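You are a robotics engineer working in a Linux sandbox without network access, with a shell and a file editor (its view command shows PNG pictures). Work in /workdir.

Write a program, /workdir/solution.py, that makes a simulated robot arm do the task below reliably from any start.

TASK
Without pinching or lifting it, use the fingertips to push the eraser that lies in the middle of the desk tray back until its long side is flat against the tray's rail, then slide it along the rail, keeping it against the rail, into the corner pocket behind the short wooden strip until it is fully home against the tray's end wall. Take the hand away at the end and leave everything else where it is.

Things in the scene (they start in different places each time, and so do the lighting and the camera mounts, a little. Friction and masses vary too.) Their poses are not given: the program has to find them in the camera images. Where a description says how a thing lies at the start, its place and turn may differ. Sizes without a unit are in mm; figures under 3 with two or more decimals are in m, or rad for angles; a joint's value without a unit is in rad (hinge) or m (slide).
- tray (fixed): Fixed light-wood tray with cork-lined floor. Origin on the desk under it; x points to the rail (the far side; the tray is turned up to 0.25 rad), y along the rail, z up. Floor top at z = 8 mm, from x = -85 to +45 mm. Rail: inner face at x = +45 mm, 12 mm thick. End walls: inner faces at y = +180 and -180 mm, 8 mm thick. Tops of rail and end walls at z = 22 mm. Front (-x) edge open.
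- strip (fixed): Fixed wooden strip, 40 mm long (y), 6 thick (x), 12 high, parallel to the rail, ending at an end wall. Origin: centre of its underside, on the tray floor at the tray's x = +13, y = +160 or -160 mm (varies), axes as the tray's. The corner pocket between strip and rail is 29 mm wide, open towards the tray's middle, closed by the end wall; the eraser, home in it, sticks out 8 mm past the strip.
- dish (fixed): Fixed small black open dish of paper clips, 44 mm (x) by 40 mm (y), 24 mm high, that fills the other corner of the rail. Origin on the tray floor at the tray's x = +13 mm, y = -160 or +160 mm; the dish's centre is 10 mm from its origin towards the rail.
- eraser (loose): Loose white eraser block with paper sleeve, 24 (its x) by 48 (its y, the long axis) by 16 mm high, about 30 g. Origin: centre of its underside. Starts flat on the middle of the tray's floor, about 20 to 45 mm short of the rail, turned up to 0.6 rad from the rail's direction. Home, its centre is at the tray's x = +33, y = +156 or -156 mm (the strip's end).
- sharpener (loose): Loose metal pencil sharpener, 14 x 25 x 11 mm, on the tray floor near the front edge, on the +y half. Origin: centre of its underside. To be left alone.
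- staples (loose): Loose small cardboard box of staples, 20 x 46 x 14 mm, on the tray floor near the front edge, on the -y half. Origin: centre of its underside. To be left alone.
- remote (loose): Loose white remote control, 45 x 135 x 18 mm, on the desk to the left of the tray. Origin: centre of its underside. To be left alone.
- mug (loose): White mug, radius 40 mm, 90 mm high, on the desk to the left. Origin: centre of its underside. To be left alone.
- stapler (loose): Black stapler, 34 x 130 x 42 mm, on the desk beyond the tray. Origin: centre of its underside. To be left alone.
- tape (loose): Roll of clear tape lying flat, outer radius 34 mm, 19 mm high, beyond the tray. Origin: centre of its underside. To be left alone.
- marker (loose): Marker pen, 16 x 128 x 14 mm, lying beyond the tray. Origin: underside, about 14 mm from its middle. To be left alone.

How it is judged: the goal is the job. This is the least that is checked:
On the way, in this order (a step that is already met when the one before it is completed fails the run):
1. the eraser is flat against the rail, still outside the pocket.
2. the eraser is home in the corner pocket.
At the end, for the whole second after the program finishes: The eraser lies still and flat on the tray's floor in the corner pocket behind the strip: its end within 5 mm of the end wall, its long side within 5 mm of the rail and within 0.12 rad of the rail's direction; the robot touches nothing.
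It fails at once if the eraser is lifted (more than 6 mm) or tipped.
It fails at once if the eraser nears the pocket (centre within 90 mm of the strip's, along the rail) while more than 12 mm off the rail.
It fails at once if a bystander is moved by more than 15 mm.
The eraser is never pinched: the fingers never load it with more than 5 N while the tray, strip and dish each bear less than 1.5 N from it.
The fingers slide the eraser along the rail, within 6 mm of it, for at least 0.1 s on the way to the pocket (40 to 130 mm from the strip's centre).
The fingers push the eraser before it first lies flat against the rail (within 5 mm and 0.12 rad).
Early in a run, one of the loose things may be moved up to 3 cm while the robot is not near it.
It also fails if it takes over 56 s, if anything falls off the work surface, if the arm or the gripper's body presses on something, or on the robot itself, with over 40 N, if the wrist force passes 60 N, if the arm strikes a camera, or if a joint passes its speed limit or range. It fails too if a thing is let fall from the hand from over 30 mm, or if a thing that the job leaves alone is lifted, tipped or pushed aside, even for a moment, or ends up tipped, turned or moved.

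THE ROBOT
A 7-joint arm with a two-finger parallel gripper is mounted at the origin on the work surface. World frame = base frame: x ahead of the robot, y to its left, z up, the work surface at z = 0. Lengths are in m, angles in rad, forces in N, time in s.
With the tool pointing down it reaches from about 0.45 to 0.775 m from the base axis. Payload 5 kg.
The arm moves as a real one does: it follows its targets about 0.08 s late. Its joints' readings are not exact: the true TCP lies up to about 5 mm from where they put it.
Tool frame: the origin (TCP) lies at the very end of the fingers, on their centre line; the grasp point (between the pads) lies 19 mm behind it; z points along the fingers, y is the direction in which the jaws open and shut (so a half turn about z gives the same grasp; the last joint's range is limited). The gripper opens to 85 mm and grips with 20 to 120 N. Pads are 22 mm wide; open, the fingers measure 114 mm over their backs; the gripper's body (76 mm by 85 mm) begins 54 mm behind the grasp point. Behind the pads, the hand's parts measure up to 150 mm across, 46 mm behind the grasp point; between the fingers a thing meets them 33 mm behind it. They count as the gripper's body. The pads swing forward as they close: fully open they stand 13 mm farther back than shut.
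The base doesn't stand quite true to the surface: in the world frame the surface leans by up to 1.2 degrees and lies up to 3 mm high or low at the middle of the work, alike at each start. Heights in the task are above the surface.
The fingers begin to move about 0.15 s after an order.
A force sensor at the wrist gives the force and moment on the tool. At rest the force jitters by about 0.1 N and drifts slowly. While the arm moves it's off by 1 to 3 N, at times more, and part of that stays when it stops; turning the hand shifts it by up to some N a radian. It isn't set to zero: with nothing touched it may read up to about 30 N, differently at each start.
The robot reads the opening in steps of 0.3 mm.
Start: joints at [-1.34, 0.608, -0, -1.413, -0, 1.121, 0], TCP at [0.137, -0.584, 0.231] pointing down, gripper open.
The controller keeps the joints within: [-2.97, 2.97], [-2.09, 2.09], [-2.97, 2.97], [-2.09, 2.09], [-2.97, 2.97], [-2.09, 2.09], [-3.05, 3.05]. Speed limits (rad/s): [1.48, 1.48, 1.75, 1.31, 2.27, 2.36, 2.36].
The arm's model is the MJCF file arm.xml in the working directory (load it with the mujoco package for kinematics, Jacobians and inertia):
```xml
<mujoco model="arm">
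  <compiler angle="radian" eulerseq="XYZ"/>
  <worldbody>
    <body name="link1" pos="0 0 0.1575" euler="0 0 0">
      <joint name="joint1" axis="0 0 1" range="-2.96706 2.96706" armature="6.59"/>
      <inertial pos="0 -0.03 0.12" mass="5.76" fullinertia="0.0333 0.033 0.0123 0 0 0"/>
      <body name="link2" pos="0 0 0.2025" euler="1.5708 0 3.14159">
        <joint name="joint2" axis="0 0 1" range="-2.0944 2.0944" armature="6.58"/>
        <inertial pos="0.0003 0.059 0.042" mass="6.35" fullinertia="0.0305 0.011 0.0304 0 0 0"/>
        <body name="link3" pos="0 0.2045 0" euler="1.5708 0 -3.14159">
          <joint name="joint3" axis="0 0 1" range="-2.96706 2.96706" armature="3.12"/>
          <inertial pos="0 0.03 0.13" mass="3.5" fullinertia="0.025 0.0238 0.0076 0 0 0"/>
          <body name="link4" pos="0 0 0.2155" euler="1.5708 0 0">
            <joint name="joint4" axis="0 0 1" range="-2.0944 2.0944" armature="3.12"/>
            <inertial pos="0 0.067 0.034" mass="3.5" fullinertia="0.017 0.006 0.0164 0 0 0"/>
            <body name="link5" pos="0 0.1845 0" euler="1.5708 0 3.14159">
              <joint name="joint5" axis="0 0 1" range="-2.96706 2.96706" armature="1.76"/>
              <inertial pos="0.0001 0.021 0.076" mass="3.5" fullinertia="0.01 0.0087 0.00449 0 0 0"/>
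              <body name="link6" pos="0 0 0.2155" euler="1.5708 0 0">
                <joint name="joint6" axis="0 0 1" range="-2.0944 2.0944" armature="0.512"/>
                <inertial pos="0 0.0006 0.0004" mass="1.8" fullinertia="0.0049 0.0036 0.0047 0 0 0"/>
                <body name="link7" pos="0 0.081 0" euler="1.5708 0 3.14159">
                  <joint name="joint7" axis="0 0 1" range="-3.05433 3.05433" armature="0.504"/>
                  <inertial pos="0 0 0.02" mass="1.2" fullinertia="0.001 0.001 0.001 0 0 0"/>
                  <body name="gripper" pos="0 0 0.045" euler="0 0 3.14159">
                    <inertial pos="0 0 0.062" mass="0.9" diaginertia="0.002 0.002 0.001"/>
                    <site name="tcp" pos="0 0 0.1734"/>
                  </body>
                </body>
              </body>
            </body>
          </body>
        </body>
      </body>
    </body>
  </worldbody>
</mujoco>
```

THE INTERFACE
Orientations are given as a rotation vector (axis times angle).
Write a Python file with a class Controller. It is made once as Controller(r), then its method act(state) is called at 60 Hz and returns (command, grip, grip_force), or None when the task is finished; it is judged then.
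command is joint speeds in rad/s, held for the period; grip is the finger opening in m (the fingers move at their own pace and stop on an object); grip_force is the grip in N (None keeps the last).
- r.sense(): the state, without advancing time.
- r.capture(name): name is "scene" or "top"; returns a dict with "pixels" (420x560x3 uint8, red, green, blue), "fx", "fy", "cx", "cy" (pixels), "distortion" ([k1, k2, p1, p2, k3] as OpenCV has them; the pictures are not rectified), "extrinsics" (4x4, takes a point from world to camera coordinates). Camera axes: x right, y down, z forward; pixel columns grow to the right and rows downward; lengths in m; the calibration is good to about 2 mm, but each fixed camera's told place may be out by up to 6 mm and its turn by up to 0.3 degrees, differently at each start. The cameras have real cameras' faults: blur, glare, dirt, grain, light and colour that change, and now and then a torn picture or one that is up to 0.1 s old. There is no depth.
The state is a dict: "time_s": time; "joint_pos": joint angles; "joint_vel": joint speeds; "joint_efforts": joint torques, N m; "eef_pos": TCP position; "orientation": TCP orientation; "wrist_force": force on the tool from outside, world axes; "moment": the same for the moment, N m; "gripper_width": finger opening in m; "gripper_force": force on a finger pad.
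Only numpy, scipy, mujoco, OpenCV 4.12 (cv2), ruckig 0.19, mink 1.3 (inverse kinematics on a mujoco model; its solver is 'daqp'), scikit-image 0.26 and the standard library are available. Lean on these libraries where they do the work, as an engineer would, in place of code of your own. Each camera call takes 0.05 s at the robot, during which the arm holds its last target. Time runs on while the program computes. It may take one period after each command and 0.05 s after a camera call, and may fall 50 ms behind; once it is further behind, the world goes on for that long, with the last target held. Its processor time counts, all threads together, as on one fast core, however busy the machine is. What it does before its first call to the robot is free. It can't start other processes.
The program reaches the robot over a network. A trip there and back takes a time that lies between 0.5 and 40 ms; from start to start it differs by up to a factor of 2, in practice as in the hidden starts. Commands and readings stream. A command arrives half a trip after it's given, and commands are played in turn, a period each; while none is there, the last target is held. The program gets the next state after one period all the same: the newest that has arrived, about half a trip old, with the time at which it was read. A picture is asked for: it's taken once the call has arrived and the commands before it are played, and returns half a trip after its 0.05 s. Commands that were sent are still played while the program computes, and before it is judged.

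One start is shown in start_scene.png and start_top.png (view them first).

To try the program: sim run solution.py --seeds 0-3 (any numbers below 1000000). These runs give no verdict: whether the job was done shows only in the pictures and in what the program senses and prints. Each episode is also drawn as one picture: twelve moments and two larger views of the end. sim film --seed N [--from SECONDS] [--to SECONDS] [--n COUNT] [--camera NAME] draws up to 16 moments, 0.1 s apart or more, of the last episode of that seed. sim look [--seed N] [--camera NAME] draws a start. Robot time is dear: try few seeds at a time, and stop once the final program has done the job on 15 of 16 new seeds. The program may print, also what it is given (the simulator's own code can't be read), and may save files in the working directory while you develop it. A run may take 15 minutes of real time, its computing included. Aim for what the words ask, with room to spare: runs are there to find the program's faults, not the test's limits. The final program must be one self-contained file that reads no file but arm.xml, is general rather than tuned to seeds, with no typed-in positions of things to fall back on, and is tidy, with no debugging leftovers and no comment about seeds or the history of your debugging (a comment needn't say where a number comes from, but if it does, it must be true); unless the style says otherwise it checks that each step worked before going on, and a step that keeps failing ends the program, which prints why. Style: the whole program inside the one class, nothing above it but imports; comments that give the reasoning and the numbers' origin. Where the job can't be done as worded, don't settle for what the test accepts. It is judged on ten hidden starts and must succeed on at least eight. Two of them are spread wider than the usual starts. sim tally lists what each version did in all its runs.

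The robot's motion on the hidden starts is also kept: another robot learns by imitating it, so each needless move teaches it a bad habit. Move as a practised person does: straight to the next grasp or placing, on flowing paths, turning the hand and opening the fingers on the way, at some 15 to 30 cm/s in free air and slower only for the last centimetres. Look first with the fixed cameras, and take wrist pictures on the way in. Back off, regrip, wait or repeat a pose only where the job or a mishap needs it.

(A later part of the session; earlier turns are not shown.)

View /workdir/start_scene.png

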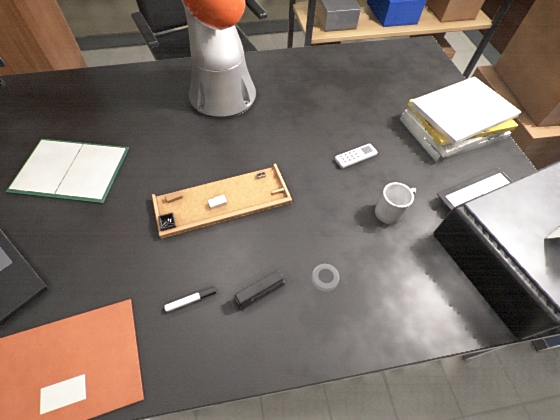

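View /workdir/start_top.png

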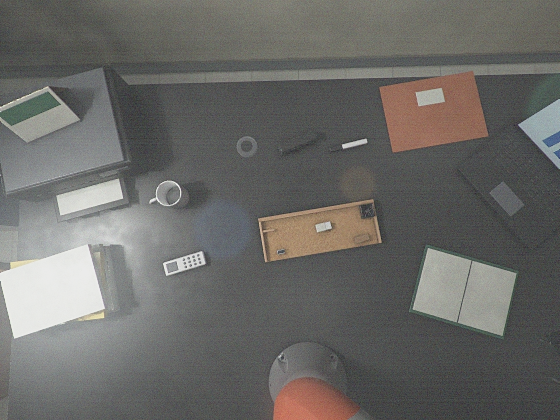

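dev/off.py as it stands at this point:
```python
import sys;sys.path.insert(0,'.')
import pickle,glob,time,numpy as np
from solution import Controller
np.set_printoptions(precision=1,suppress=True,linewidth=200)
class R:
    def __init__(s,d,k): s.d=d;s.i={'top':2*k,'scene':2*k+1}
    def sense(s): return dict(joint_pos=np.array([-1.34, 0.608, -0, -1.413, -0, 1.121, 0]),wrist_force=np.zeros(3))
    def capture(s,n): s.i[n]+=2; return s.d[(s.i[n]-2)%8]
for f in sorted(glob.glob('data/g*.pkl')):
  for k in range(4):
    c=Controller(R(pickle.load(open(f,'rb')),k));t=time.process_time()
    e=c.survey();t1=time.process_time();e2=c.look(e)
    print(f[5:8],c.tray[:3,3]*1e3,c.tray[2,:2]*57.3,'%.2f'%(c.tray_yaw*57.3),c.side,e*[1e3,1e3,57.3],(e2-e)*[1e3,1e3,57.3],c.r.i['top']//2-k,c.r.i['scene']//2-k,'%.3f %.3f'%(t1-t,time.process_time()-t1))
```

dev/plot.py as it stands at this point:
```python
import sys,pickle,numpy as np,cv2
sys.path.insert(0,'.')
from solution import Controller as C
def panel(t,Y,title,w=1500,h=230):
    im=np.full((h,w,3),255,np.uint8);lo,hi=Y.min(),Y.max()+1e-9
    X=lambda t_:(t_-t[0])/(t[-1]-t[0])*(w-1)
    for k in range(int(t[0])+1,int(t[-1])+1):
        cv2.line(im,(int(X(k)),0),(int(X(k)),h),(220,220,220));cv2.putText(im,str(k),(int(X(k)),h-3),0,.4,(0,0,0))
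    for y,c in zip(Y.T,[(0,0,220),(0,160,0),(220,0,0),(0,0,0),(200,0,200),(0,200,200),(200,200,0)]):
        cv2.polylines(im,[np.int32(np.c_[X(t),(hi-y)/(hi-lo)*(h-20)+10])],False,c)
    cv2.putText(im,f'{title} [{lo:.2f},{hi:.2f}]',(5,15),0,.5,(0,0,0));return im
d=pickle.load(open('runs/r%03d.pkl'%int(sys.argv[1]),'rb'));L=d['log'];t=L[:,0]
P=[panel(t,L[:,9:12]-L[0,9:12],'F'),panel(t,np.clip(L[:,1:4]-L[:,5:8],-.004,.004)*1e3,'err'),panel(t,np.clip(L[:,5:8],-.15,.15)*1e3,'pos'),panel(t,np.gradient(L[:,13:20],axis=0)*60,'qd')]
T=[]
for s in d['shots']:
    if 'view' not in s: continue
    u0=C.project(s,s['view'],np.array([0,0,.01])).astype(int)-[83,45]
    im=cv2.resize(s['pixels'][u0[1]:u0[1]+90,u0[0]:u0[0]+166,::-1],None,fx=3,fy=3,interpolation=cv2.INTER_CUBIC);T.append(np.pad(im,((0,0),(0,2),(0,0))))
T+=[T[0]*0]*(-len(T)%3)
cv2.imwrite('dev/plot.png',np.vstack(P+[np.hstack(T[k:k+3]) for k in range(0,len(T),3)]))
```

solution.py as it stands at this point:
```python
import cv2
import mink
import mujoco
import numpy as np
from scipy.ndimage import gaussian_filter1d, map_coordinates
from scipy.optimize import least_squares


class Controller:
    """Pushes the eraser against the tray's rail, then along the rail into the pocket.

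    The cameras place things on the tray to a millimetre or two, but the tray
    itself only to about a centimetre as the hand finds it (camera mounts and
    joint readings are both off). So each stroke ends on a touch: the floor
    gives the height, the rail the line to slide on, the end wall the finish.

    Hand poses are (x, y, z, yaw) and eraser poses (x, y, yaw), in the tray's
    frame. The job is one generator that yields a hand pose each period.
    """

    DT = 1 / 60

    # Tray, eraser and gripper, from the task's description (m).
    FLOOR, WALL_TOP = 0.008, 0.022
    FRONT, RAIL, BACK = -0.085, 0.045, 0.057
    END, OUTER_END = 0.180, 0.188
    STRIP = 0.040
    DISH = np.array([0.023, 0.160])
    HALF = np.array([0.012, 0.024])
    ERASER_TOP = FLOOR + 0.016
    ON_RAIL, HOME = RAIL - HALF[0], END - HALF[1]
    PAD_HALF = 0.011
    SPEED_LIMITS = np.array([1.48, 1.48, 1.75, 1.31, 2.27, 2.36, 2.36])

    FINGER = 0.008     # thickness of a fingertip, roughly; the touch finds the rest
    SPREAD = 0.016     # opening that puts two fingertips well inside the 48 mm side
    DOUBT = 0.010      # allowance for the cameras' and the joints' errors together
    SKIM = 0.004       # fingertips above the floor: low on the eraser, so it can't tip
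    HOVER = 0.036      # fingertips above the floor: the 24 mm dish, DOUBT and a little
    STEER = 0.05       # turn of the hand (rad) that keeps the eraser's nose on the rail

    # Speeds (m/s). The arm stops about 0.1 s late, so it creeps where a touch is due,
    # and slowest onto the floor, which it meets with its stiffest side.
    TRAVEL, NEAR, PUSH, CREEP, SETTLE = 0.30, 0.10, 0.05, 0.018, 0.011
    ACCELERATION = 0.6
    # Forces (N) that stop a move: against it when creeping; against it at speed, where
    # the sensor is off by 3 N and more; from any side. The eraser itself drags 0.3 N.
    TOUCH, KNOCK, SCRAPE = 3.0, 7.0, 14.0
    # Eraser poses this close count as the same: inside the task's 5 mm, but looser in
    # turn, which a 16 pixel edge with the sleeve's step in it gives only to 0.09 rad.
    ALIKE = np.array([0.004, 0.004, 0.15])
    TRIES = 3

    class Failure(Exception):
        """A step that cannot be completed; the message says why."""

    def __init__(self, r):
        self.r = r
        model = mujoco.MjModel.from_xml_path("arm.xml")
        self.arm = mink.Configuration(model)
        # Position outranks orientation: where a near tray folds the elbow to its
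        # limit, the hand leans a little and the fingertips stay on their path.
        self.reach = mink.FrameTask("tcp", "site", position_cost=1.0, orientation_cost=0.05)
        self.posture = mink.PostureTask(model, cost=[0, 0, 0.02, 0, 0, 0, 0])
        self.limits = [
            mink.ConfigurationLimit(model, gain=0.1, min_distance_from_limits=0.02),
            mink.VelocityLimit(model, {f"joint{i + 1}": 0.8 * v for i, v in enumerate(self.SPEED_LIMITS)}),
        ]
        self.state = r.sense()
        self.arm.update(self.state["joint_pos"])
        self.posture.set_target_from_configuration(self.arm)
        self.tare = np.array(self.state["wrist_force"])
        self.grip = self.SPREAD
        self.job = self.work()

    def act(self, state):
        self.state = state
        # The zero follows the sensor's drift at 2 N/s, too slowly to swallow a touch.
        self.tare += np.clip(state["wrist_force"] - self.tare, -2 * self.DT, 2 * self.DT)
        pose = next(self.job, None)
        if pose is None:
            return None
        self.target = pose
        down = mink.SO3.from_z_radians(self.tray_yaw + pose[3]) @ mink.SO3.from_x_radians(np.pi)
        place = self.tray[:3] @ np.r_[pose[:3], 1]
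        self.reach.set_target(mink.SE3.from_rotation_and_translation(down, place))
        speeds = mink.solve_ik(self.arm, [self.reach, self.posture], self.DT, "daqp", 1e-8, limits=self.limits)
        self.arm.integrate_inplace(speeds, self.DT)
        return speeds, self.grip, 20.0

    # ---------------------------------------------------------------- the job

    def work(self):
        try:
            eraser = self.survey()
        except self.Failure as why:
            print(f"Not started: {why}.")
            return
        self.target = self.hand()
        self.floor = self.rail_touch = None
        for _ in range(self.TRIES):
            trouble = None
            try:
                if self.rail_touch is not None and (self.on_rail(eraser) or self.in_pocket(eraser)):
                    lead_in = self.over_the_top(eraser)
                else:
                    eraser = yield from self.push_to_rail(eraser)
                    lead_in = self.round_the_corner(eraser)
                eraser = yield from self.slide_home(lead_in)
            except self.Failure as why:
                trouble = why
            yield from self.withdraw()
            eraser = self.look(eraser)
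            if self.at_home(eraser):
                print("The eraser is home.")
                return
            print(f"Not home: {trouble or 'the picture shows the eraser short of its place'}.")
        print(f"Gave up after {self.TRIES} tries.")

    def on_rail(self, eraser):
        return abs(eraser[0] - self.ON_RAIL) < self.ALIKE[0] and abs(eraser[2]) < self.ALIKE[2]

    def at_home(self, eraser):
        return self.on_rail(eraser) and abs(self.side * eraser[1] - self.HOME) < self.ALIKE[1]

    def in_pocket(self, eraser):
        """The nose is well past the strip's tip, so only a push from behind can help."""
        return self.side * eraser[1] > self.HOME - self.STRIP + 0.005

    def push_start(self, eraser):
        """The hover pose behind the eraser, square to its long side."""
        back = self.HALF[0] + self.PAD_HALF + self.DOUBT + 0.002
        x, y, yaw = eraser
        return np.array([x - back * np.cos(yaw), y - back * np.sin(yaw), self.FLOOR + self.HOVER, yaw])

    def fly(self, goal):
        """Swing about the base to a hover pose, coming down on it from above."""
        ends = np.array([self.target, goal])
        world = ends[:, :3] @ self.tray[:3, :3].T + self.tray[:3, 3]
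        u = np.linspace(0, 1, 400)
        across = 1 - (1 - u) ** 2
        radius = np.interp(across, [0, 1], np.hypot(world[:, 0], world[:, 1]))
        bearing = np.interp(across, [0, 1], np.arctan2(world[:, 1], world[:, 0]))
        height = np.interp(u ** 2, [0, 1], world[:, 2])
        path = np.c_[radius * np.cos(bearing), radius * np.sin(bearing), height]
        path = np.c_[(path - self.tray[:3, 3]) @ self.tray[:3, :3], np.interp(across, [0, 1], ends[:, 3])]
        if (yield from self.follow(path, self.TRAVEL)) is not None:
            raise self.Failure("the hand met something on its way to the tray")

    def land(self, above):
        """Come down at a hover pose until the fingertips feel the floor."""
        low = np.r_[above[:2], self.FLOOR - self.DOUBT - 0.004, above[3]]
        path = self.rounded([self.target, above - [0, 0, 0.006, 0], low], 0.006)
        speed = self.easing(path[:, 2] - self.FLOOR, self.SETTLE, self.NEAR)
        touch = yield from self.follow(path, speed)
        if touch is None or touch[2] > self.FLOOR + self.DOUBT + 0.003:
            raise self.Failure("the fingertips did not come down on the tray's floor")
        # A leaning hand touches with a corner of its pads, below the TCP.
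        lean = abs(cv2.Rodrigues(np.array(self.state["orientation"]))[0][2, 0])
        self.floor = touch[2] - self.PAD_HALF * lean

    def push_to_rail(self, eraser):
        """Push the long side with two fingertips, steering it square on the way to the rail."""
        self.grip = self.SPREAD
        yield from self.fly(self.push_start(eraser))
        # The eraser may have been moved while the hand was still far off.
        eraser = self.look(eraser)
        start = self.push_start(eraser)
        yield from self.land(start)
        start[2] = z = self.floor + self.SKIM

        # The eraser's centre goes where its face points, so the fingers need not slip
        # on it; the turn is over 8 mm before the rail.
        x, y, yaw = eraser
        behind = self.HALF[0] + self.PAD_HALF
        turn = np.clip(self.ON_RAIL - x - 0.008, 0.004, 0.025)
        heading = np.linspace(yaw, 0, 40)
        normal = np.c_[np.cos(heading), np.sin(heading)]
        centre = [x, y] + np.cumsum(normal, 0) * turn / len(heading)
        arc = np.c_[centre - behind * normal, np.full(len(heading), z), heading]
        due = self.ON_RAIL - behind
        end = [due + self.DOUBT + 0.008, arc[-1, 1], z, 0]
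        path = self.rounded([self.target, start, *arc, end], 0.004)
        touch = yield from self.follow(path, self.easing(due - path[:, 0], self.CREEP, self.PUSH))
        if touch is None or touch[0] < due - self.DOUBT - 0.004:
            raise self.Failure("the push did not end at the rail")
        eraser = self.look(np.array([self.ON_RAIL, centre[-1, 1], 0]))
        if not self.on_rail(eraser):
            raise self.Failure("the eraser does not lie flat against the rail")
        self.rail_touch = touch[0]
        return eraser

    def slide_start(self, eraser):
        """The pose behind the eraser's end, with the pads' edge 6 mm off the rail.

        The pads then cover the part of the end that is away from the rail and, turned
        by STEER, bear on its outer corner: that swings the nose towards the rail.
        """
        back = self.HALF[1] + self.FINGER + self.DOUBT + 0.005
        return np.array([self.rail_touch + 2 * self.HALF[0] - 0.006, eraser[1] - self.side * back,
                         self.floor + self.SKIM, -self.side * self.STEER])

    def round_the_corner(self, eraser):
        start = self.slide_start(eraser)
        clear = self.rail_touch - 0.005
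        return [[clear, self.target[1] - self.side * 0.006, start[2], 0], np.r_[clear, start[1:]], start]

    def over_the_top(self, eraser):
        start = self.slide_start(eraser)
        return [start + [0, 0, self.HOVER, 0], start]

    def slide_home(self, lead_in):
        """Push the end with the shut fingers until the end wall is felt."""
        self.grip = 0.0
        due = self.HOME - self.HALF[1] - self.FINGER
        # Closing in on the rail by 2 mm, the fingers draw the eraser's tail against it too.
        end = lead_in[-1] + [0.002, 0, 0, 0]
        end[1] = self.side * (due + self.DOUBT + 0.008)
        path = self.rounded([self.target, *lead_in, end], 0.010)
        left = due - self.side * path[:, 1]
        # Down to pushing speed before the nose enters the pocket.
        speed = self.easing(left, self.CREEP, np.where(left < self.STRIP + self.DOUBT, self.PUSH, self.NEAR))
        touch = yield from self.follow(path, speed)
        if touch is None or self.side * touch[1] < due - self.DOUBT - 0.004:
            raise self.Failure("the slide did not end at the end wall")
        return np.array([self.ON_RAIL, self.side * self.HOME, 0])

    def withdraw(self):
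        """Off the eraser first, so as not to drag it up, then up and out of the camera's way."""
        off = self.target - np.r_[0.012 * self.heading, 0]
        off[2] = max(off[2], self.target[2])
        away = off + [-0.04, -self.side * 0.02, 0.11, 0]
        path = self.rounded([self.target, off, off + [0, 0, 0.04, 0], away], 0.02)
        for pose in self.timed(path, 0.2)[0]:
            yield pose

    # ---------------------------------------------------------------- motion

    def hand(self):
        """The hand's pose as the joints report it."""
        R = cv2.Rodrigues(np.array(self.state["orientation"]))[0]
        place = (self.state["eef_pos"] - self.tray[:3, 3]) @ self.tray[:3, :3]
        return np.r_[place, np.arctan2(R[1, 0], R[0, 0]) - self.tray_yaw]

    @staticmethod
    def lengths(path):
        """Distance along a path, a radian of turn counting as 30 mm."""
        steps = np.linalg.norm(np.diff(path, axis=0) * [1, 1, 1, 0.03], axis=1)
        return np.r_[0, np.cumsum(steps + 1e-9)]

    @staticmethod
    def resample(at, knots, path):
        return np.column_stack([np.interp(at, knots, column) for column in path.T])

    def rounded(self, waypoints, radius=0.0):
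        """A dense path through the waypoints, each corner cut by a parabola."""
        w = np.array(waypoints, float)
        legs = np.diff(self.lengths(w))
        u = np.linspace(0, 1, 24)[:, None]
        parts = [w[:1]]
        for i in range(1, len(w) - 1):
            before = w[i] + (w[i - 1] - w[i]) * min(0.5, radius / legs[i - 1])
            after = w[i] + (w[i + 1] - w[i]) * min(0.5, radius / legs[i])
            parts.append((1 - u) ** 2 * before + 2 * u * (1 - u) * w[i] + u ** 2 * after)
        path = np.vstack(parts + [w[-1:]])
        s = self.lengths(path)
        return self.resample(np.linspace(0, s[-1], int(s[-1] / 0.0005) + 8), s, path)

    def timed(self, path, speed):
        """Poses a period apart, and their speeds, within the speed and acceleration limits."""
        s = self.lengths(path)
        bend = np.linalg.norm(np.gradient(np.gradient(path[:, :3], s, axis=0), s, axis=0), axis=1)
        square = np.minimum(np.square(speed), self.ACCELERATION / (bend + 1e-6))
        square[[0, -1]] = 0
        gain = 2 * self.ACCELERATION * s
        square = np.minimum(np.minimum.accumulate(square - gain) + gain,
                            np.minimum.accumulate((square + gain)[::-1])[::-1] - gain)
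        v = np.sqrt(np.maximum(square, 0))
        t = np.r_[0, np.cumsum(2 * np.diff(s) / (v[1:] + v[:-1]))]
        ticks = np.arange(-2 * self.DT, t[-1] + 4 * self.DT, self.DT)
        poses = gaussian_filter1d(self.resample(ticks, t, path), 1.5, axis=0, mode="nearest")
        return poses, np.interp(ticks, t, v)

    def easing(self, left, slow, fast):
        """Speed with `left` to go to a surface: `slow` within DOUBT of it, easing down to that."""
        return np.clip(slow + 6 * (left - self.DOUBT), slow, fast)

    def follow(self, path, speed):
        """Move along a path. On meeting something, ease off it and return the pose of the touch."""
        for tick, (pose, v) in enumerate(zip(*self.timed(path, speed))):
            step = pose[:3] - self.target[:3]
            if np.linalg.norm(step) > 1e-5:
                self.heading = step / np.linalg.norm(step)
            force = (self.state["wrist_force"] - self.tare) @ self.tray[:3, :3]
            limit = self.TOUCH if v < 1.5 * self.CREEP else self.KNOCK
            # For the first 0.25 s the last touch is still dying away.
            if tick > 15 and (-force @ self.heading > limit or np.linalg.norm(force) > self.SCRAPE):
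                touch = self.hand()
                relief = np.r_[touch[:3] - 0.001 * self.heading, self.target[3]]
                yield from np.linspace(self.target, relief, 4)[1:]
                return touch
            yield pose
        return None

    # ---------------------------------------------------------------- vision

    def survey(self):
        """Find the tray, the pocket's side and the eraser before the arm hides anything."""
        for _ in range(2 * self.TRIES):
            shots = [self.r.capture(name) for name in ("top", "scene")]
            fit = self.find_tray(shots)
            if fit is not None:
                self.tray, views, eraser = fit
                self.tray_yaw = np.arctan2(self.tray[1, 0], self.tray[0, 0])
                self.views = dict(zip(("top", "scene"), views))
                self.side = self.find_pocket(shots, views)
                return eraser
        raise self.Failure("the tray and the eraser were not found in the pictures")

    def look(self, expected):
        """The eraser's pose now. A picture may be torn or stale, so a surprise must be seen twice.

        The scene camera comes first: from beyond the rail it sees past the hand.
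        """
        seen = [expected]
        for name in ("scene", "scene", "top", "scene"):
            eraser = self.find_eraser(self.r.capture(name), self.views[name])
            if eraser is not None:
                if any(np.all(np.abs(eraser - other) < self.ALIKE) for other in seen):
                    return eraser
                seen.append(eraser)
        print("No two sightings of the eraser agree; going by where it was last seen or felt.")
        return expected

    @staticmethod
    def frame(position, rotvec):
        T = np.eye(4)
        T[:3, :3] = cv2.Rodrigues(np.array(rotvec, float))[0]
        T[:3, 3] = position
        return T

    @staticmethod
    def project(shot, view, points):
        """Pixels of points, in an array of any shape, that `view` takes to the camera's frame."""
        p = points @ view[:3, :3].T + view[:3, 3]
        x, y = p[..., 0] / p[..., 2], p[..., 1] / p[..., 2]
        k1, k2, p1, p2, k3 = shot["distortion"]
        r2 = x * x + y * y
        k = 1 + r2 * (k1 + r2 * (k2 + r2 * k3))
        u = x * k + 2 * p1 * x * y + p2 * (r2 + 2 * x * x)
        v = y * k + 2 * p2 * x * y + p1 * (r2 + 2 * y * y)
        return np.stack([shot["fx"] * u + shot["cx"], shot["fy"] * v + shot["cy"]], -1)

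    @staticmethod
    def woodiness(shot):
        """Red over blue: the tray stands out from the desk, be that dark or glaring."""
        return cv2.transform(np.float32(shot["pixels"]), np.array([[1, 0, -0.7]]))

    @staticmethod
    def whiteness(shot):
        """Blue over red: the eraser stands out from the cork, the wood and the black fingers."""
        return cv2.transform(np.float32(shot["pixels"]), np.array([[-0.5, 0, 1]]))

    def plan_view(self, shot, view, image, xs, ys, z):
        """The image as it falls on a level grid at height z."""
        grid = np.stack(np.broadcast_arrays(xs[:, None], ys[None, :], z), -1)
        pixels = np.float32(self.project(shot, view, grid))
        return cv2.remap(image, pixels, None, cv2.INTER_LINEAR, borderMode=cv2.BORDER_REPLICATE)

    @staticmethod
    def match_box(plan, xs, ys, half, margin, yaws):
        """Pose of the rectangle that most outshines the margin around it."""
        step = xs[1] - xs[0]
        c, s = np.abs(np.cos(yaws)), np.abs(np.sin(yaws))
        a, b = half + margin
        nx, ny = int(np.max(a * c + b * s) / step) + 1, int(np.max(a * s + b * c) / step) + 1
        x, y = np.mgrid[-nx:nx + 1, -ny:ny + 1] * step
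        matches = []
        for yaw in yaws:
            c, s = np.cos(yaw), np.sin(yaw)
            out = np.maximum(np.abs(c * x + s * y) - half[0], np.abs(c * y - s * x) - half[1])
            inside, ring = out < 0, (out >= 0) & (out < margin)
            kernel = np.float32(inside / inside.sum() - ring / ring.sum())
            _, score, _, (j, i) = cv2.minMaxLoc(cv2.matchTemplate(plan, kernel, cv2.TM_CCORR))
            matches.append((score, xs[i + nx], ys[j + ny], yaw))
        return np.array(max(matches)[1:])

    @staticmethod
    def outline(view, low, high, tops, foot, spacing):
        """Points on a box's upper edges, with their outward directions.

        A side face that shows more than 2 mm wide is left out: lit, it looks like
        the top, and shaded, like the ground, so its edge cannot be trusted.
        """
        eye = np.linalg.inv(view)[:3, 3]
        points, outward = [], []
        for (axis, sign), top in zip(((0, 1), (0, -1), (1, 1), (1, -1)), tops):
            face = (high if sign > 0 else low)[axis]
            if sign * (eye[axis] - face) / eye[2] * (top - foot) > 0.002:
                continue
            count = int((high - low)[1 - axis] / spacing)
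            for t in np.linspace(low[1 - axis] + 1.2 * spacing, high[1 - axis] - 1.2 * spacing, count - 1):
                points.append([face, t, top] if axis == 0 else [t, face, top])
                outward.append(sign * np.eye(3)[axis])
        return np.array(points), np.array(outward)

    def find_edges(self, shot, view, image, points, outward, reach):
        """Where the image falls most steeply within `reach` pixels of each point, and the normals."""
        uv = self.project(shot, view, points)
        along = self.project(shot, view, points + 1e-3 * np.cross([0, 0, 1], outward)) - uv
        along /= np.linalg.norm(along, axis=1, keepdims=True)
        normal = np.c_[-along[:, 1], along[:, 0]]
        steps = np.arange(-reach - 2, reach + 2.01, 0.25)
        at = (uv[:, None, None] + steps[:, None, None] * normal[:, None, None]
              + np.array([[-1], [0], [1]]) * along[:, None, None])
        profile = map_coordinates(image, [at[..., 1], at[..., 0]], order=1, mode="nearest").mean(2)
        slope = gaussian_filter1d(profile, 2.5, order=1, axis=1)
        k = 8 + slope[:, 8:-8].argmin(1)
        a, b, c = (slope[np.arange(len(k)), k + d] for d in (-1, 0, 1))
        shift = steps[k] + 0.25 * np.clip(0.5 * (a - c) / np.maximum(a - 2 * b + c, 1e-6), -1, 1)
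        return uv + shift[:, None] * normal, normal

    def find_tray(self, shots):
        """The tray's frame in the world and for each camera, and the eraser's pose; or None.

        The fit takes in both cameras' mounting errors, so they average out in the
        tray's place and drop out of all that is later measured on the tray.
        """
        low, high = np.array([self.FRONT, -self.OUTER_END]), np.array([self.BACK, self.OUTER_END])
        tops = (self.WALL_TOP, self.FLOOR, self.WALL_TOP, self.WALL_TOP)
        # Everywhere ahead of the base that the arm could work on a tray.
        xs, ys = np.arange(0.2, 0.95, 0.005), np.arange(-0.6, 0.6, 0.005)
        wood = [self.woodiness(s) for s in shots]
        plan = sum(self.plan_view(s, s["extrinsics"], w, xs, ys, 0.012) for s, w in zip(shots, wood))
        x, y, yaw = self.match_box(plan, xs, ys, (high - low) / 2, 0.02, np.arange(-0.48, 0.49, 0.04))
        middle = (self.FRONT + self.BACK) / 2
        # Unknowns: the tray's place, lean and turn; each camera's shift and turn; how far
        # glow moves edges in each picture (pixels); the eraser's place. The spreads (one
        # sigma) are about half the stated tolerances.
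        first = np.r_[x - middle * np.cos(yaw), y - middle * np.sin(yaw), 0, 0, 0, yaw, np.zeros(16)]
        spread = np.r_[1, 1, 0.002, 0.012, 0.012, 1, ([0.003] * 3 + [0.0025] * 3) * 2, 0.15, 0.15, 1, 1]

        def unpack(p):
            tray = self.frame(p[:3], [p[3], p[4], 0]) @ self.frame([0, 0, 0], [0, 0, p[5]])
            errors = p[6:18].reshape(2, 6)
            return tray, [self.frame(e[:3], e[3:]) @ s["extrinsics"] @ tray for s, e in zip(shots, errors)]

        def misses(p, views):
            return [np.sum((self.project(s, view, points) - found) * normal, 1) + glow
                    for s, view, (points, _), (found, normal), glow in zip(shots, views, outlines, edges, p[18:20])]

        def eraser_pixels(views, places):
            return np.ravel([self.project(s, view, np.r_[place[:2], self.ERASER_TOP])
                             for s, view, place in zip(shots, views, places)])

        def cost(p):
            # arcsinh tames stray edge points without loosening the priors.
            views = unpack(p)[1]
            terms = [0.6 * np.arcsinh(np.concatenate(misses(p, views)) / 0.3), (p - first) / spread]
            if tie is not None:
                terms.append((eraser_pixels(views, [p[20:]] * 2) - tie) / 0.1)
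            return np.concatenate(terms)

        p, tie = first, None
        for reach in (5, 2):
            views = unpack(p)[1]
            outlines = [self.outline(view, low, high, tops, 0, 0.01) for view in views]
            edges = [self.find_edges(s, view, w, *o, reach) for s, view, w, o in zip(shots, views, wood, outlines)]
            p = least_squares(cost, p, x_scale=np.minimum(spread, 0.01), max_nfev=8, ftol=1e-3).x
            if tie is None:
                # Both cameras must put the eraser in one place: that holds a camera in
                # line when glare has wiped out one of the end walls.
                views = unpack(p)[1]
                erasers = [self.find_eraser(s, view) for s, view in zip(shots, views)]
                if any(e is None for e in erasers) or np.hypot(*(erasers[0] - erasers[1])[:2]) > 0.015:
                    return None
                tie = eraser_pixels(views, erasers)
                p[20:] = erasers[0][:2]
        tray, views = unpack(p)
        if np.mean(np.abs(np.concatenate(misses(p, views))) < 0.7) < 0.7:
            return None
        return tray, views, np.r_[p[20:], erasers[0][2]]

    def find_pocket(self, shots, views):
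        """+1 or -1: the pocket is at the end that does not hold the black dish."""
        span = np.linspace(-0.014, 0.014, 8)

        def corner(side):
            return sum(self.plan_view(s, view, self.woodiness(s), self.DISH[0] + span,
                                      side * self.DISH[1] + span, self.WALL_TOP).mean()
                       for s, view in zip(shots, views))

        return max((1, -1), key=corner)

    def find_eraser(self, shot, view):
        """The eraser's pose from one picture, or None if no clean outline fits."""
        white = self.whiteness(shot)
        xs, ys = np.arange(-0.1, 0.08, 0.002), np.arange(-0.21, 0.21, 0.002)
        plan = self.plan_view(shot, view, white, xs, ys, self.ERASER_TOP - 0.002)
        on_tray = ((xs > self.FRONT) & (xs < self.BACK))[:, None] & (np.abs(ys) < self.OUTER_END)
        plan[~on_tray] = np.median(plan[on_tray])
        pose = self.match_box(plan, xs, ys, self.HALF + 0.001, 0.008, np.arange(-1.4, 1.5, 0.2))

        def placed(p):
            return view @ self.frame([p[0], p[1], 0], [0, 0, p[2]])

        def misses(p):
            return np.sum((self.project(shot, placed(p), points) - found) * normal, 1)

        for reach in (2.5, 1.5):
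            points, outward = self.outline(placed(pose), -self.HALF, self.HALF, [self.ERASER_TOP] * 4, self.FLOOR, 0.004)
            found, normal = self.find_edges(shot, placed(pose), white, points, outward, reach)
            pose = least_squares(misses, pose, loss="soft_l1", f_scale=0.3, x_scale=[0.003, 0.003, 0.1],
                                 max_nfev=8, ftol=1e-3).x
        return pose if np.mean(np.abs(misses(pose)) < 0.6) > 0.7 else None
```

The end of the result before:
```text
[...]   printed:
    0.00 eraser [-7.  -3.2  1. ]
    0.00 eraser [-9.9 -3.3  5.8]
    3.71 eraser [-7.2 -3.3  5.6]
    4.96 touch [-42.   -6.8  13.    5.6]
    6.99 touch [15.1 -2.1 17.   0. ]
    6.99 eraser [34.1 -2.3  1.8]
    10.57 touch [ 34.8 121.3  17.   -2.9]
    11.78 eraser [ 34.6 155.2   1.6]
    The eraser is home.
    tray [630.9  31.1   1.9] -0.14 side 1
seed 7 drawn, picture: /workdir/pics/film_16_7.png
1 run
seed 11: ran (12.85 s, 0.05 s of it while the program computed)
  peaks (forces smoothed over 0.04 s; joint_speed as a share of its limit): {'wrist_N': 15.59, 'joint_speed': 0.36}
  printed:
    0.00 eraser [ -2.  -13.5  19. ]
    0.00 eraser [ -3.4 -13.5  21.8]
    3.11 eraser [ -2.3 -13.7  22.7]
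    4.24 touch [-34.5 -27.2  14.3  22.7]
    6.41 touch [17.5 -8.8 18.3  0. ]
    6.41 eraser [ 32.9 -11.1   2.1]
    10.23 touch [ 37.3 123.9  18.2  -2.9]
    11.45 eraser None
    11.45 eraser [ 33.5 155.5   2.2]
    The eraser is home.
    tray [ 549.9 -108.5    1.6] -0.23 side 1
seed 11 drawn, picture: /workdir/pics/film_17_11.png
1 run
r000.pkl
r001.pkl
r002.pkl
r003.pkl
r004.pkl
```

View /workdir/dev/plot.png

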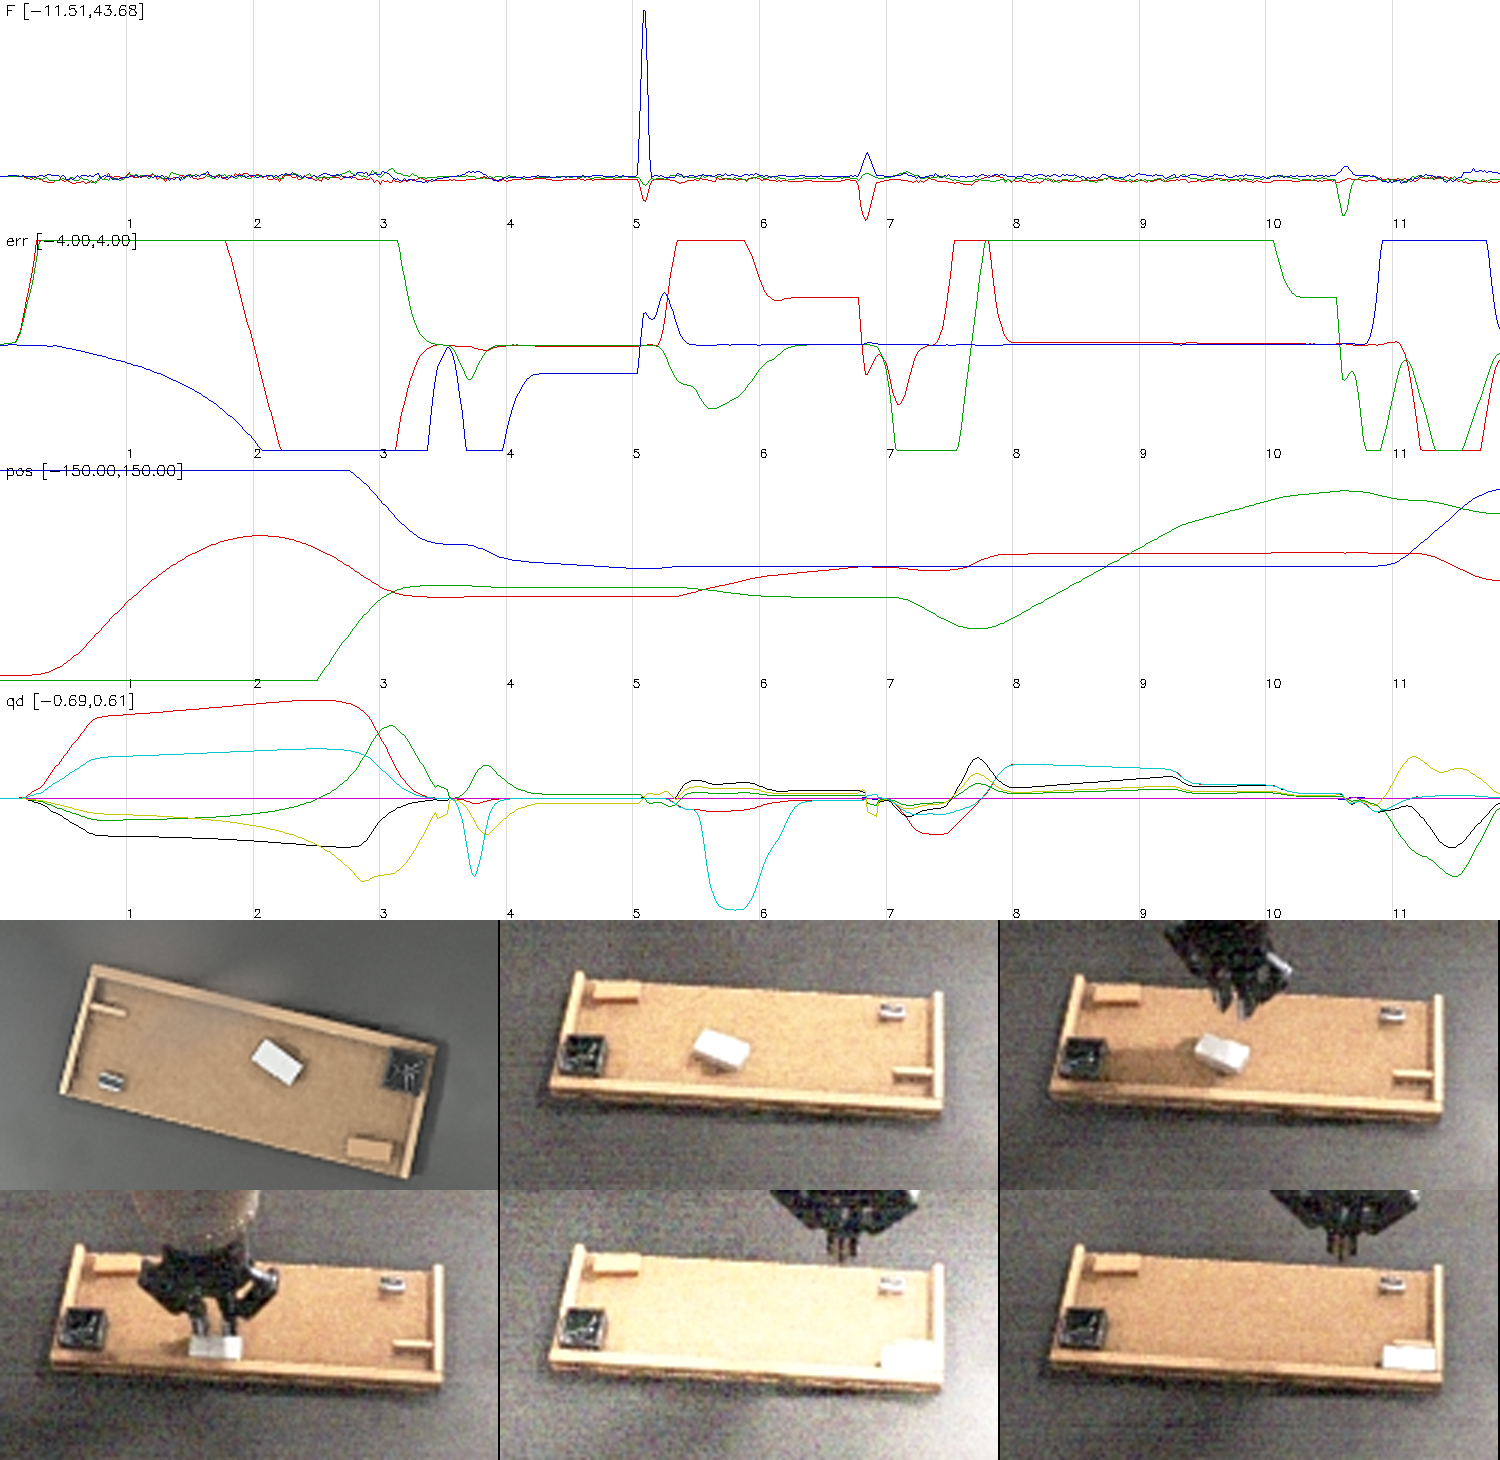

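```bash
cd /workdir; python3 - <<'E'
s=open('solution.py').read()
def rep(a,b):
    global s
    assert a in s,a
    s=s.replace(a,b)
rep("0.018, 0.011","0.018, 0.008")
rep("FINGER = 0.008 ","FINGER = 0.010 ")
rep("np.linspace(self.target, relief, 4)[1:]","np.linspace(self.target, relief, 3)[1:]")
rep('''        eraser = self.look(eraser)
        start = self.push_start(eraser)
''','''        seen = self.look(eraser)
        if not self.alike(seen, eraser):
            eraser = seen
        start = self.push_start(eraser)
''')
rep("np.all(np.abs(eraser - other) < self.ALIKE)","self.alike(eraser, other)")
rep('''    def on_rail(self, eraser):
        return abs(eraser[0] - self.ON_RAIL) < self.ALIKE[0] and abs(eraser[2]) < self.ALIKE[2]

    def at_home(self, eraser):
        return self.on_rail(eraser) and abs(self.side * eraser[1] - self.HOME) < self.ALIKE[1]
''','''    def alike(self, eraser, other):
        return np.all(np.abs(eraser - other) < self.ALIKE)

    def on_rail(self, eraser):
        return self.alike(eraser, [self.ON_RAIL, eraser[1], 0])
''')
rep('''        self.floor = self.rail_touch = None
''','''        self.floor = self.rail_touch = None
        home = np.array([self.ON_RAIL, self.side * self.HOME, 0])
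''')
rep("                eraser = yield from self.slide_home(lead_in)\n","                yield from self.slide_home(lead_in)\n                eraser = home\n")
rep("self.at_home(eraser)","self.alike(eraser, home)")
rep("        return np.array([self.ON_RAIL, self.side * self.HOME, 0])\n","")
rep('''        plan[~on_tray] = np.median(plan[on_tray])
''','''        # The front corners, where the sharpener and the staples lie, are blanked out too.
        searched = on_tray & ((xs > 0)[:, None] | (np.abs(ys) < 0.105))
        cork = np.median(plan[searched])
        plan[~searched] = cork
''')
rep('''np.arange(-1.4, 1.5, 0.2))
''','''np.arange(-1.4, 1.5, 0.2))
        # In a washed-out picture the best match can be a mere patch of cork.
        if np.median(plan[np.ix_(np.abs(xs - pose[0]) < 0.009, np.abs(ys - pose[1]) < 0.009)]) < cork + 8:
            return None
''')
rep("        self.grip = self.SPREAD\n        self.job","        self.grip = self.SPREAD\n        self.heading = np.zeros(3)\n        self.job")
open('solution.py','w').write(s)
E
OMP_NUM_THREADS=1 python3 dev/off.py | awk '{print $(NF-3),$(NF-2)}' | sort | uniq -c
cat > dev/mid_tail.py <<'E'
_L=Controller
class Controller(_L):
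    k=0
    def act(s,st):
        if s.grip==0 and s.heading[1]*s.side>.9:
            s.k+=1
            if s.k%22==0:
                print('   mid',s.hand()*[1e3,1e3,1e3,57.3],end=' '); s.find_eraser(s.r.capture('scene'),s.views['scene'])
        return super().act(st)
E
cat solution.py dev/wrap_tail.py dev/mid_tail.py > dev/mid.py; sim run dev/mid.py --seeds 12-15; python3 dev/plot.py 5
```

View /workdir/dev/plot.png

```text
     47 1 2
      1 2 3
seed 12: ran (14.44 s)
  peaks (forces smoothed over 0.04 s; joint_speed as a share of its limit): {'wrist_N': 14.13, 'joint_speed': 0.37}
  printed:
    0.00 eraser [-10.5 -14.3  -3.1]
    0.00 eraser [-11.5 -14.3  -0.5]
    4.04 eraser [-10.9 -14.4  -0.5]
    5.66 touch [-45.5 -12.5  11.6  -3.1]
    7.49 touch [ 10.6 -15.   15.6   0. ]
    7.49 eraser [ 33.  -15.    1.4]
       mid [ 28.9 -33.   15.6  -2.9] 8.82 eraser [32.3  5.4 -3.2]
       mid [29.3  3.6 15.6 -2.9] 9.23 eraser [33.7 41.9  2. ]
       mid [29.6 40.3 15.6 -2.9] 9.66 eraser [33.7 78.4  3.4]
       mid [29.9 73.5 15.6 -2.9] 10.07 eraser [ 34.1 110.6   5.2]
       mid [30.1 91.9 15.6 -2.9] 10.50 eraser [ 34.5 128.9   3. ]
       mid [ 30.3 109.4  15.6  -2.9] 10.92 eraser [ 34.9 146.4   5.1]
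       mid [ 30.3 116.8  15.6  -2.9] 11.34 eraser [ 34.9 152.6   6.5]
    11.66 touch [ 30.4 121.   15.6  -2.9]
       mid [ 30.4 120.   15.6  -2.9] 11.76 eraser [ 34.8 155.7   5.9]
       mid [ 30.1 108.2  29.1  -2.9] 12.18 eraser [ 33.8 155.8   2.5]
       mid [13.2 99.4 85.4 -2.9] 12.60 eraser [ 30.4 162.2   3.2]
       mid [ -9.1  88.3 124.9  -2.9] 13.02 eraser [ 33.4 156.2   2.2]
    13.03 eraser [ 33.5 156.    2.2]
    The eraser is home.
    tray [533.3 170.   -1.2] -0.16 side 1
seed 13: ran (13.56 s)
  peaks (forces smoothed over 0.04 s; joint_speed as a share of its limit): {'wrist_N': 13.47, 'joint_speed': 0.37}
  printed:
    0.00 eraser [-10.9  -3.6  -6. ]
    0.00 eraser [-12.6  -3.1  -4.2]
    3.44 eraser [-11.3  -3.2  -4.2]
    5.06 touch [-45.8   0.3  11.6  -6. ]
    6.96 touch [11.6 -4.6 15.6  0. ]
    6.96 eraser [33.1 -4.8  2.3]
       mid [29.9 13.  15.6  2.9] 8.28 eraser [ 31.9 -26.9   6.3]
       mid [ 30.3 -23.6  15.6   2.9] 8.70 eraser [ 32.3 -64.3   6.7]
       mid [ 30.7 -60.3  15.6   2.9] 9.12 eraser [ 32.3 -99.9   5.5]
       mid [ 31.  -83.7  15.6   2.9] 9.54 eraser [  32.8 -120.3    2.1]
       mid [  31.2 -102.    15.6    2.9] 9.97 eraser [  32.8 -139.8    3.6]
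       mid [  31.3 -113.9   15.6    2.9] 10.38 eraser [  33.4 -150.7    3. ]
    10.78 touch [  31.3 -119.2   15.6    2.9]
       mid [  31.3 -119.1   15.6    2.9] 10.81 eraser [  33.3 -154.8    2.6]
       mid [  31.  -107.7   21.8    2.9] 11.22 eraser [  32.3 -154.9    6.1]
       mid [  20.2 -100.8   74.6    2.9] 11.65 eraser [  32.7 -155.     2.7]
       mid [ -6.7 -87.2 122.4   2.9] 12.07 eraser [  32.9 -155.1    2.6]
    12.21 eraser [  32.9 -155.2    2.8]
    The eraser is home.
    tray [531.3   3.4   1.7] -0.12 side -1
seed 14: ran (13.54 s, 0.06 s of it while the program computed)
  peaks (forces smoothed over 0.04 s; joint_speed as a share of its limit): {'wrist_N': 13.35, 'joint_speed': 0.39}
  printed:
    0.00 eraser [-2.6 14.6  0.7]
    0.00 eraser [-3.  14.3  2.7]
    3.10 eraser [-3.1 14.4  3.2]
    4.60 touch [-37.6  14.   12.5   0.7]
    6.48 touch [14.4 14.6 16.5  0. ]
    6.48 eraser [31.6 14.4  1.7]
       mid [32.7 32.  16.5  2.9] 7.81 eraser [32.5 -3.5  3.1]
       mid [33.  -4.6 16.5  2.9] 8.22 eraser [ 31.  -39.8   3.1]
       mid [ 33.4 -41.3  16.5   2.9] 8.64 eraser [ 32.1 -76.1   3.6]
       mid [ 33.7 -74.1  16.5   2.9] 9.07 eraser [  31.2 -108.2    4. ]
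       mid [ 33.9 -92.4  16.5   2.9] 9.48 eraser [  31.9 -126.3    4.2]
       mid [  34.1 -109.7   16.5    2.9] 9.90 eraser [  31.7 -143.7    4.5]
       mid [  34.1 -117.    16.5    2.9] 10.32 eraser [  32.3 -150.4    4.6]
       mid [  34.1 -123.5   16.5    2.9] 10.74 eraser [  32.3 -155.9    4.4]
    10.76 touch [  34.2 -123.3   16.5    2.9]
       mid [  34.  -113.2   19.2    2.9] 11.17 eraser [  31.9 -155.2    3.7]
       mid [  27.  -106.7   67.9    2.9] 11.58 eraser [  31.5 -155.1    2.8]
       mid [ -2.  -92.3 120.    2.9] 12.00 eraser [  31.3 -155.1    3.9]
    12.19 eraser [  31.1 -154.9    3.9]
    The eraser is home.
    tray [448.  -82.7   1.3] 0.18 side -1
seed 15: ran (14.26 s)
  peaks (forces smoothed over 0.04 s; joint_speed as a share of its limit): {'wrist_N': 9.03, 'joint_speed': 0.36}
  printed:
    0.00 eraser [-3.3 27.  25.6]
    0.00 eraser [-5.6 26.9 28.6]
    4.14 eraser [-2.9 26.7 28.7]
    5.84 touch [-35.   11.9  10.9  25.6]
    7.78 touch [12.8 32.5 14.9  0. ]
    7.78 eraser [33.8 30.1  1.5]
       mid [31.2 11.7 14.9 -2.9] 9.12 eraser [34.  49.9  2.3]
       mid [31.7 48.4 14.9 -2.9] 9.53 eraser [34.1 87.   1.2]
       mid [32.  77.5 14.9 -2.9] 9.96 eraser [ 34.2 114.2   2.3]
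       mid [32.2 95.8 14.9 -2.9] 10.38 eraser [ 34.8 131.2   2.8]
       mid [ 32.4 111.5  14.9  -2.9] 10.80 eraser [ 35.4 147.7   2.6]
       mid [ 32.5 118.2  14.9  -2.9] 11.22 eraser [ 35.5 153.5   3.8]
    11.47 touch [ 32.5 121.1  14.9  -2.9]
       mid [ 32.4 119.1  14.9  -2.9] 11.64 eraser [ 35.2 155.2   3.6]
       mid [ 32.  108.   38.   -2.9] 12.06 eraser [ 26.2 163.6   1.5]
       mid [ 9.1 96.5 95.7 -2.9] 12.48 eraser [ 33.4 155.6   3.4]
    12.85 eraser [ 31.7 162.3   1.3]
    12.85 eraser [ 34.7 155.2   3.3]
    The eraser is home.
    tray [529.1 166.4  -0.1] -0.23 side 1
seed 12 drawn, picture: /workdir/pics/film_21_12.png
seed 13 drawn, picture: /workdir/pics/film_21_13.png
seed 14 drawn, picture: /workdir/pics/film_21_14.png
seed 15 drawn, picture: /workdir/pics/film_21_15.png
4 run
```

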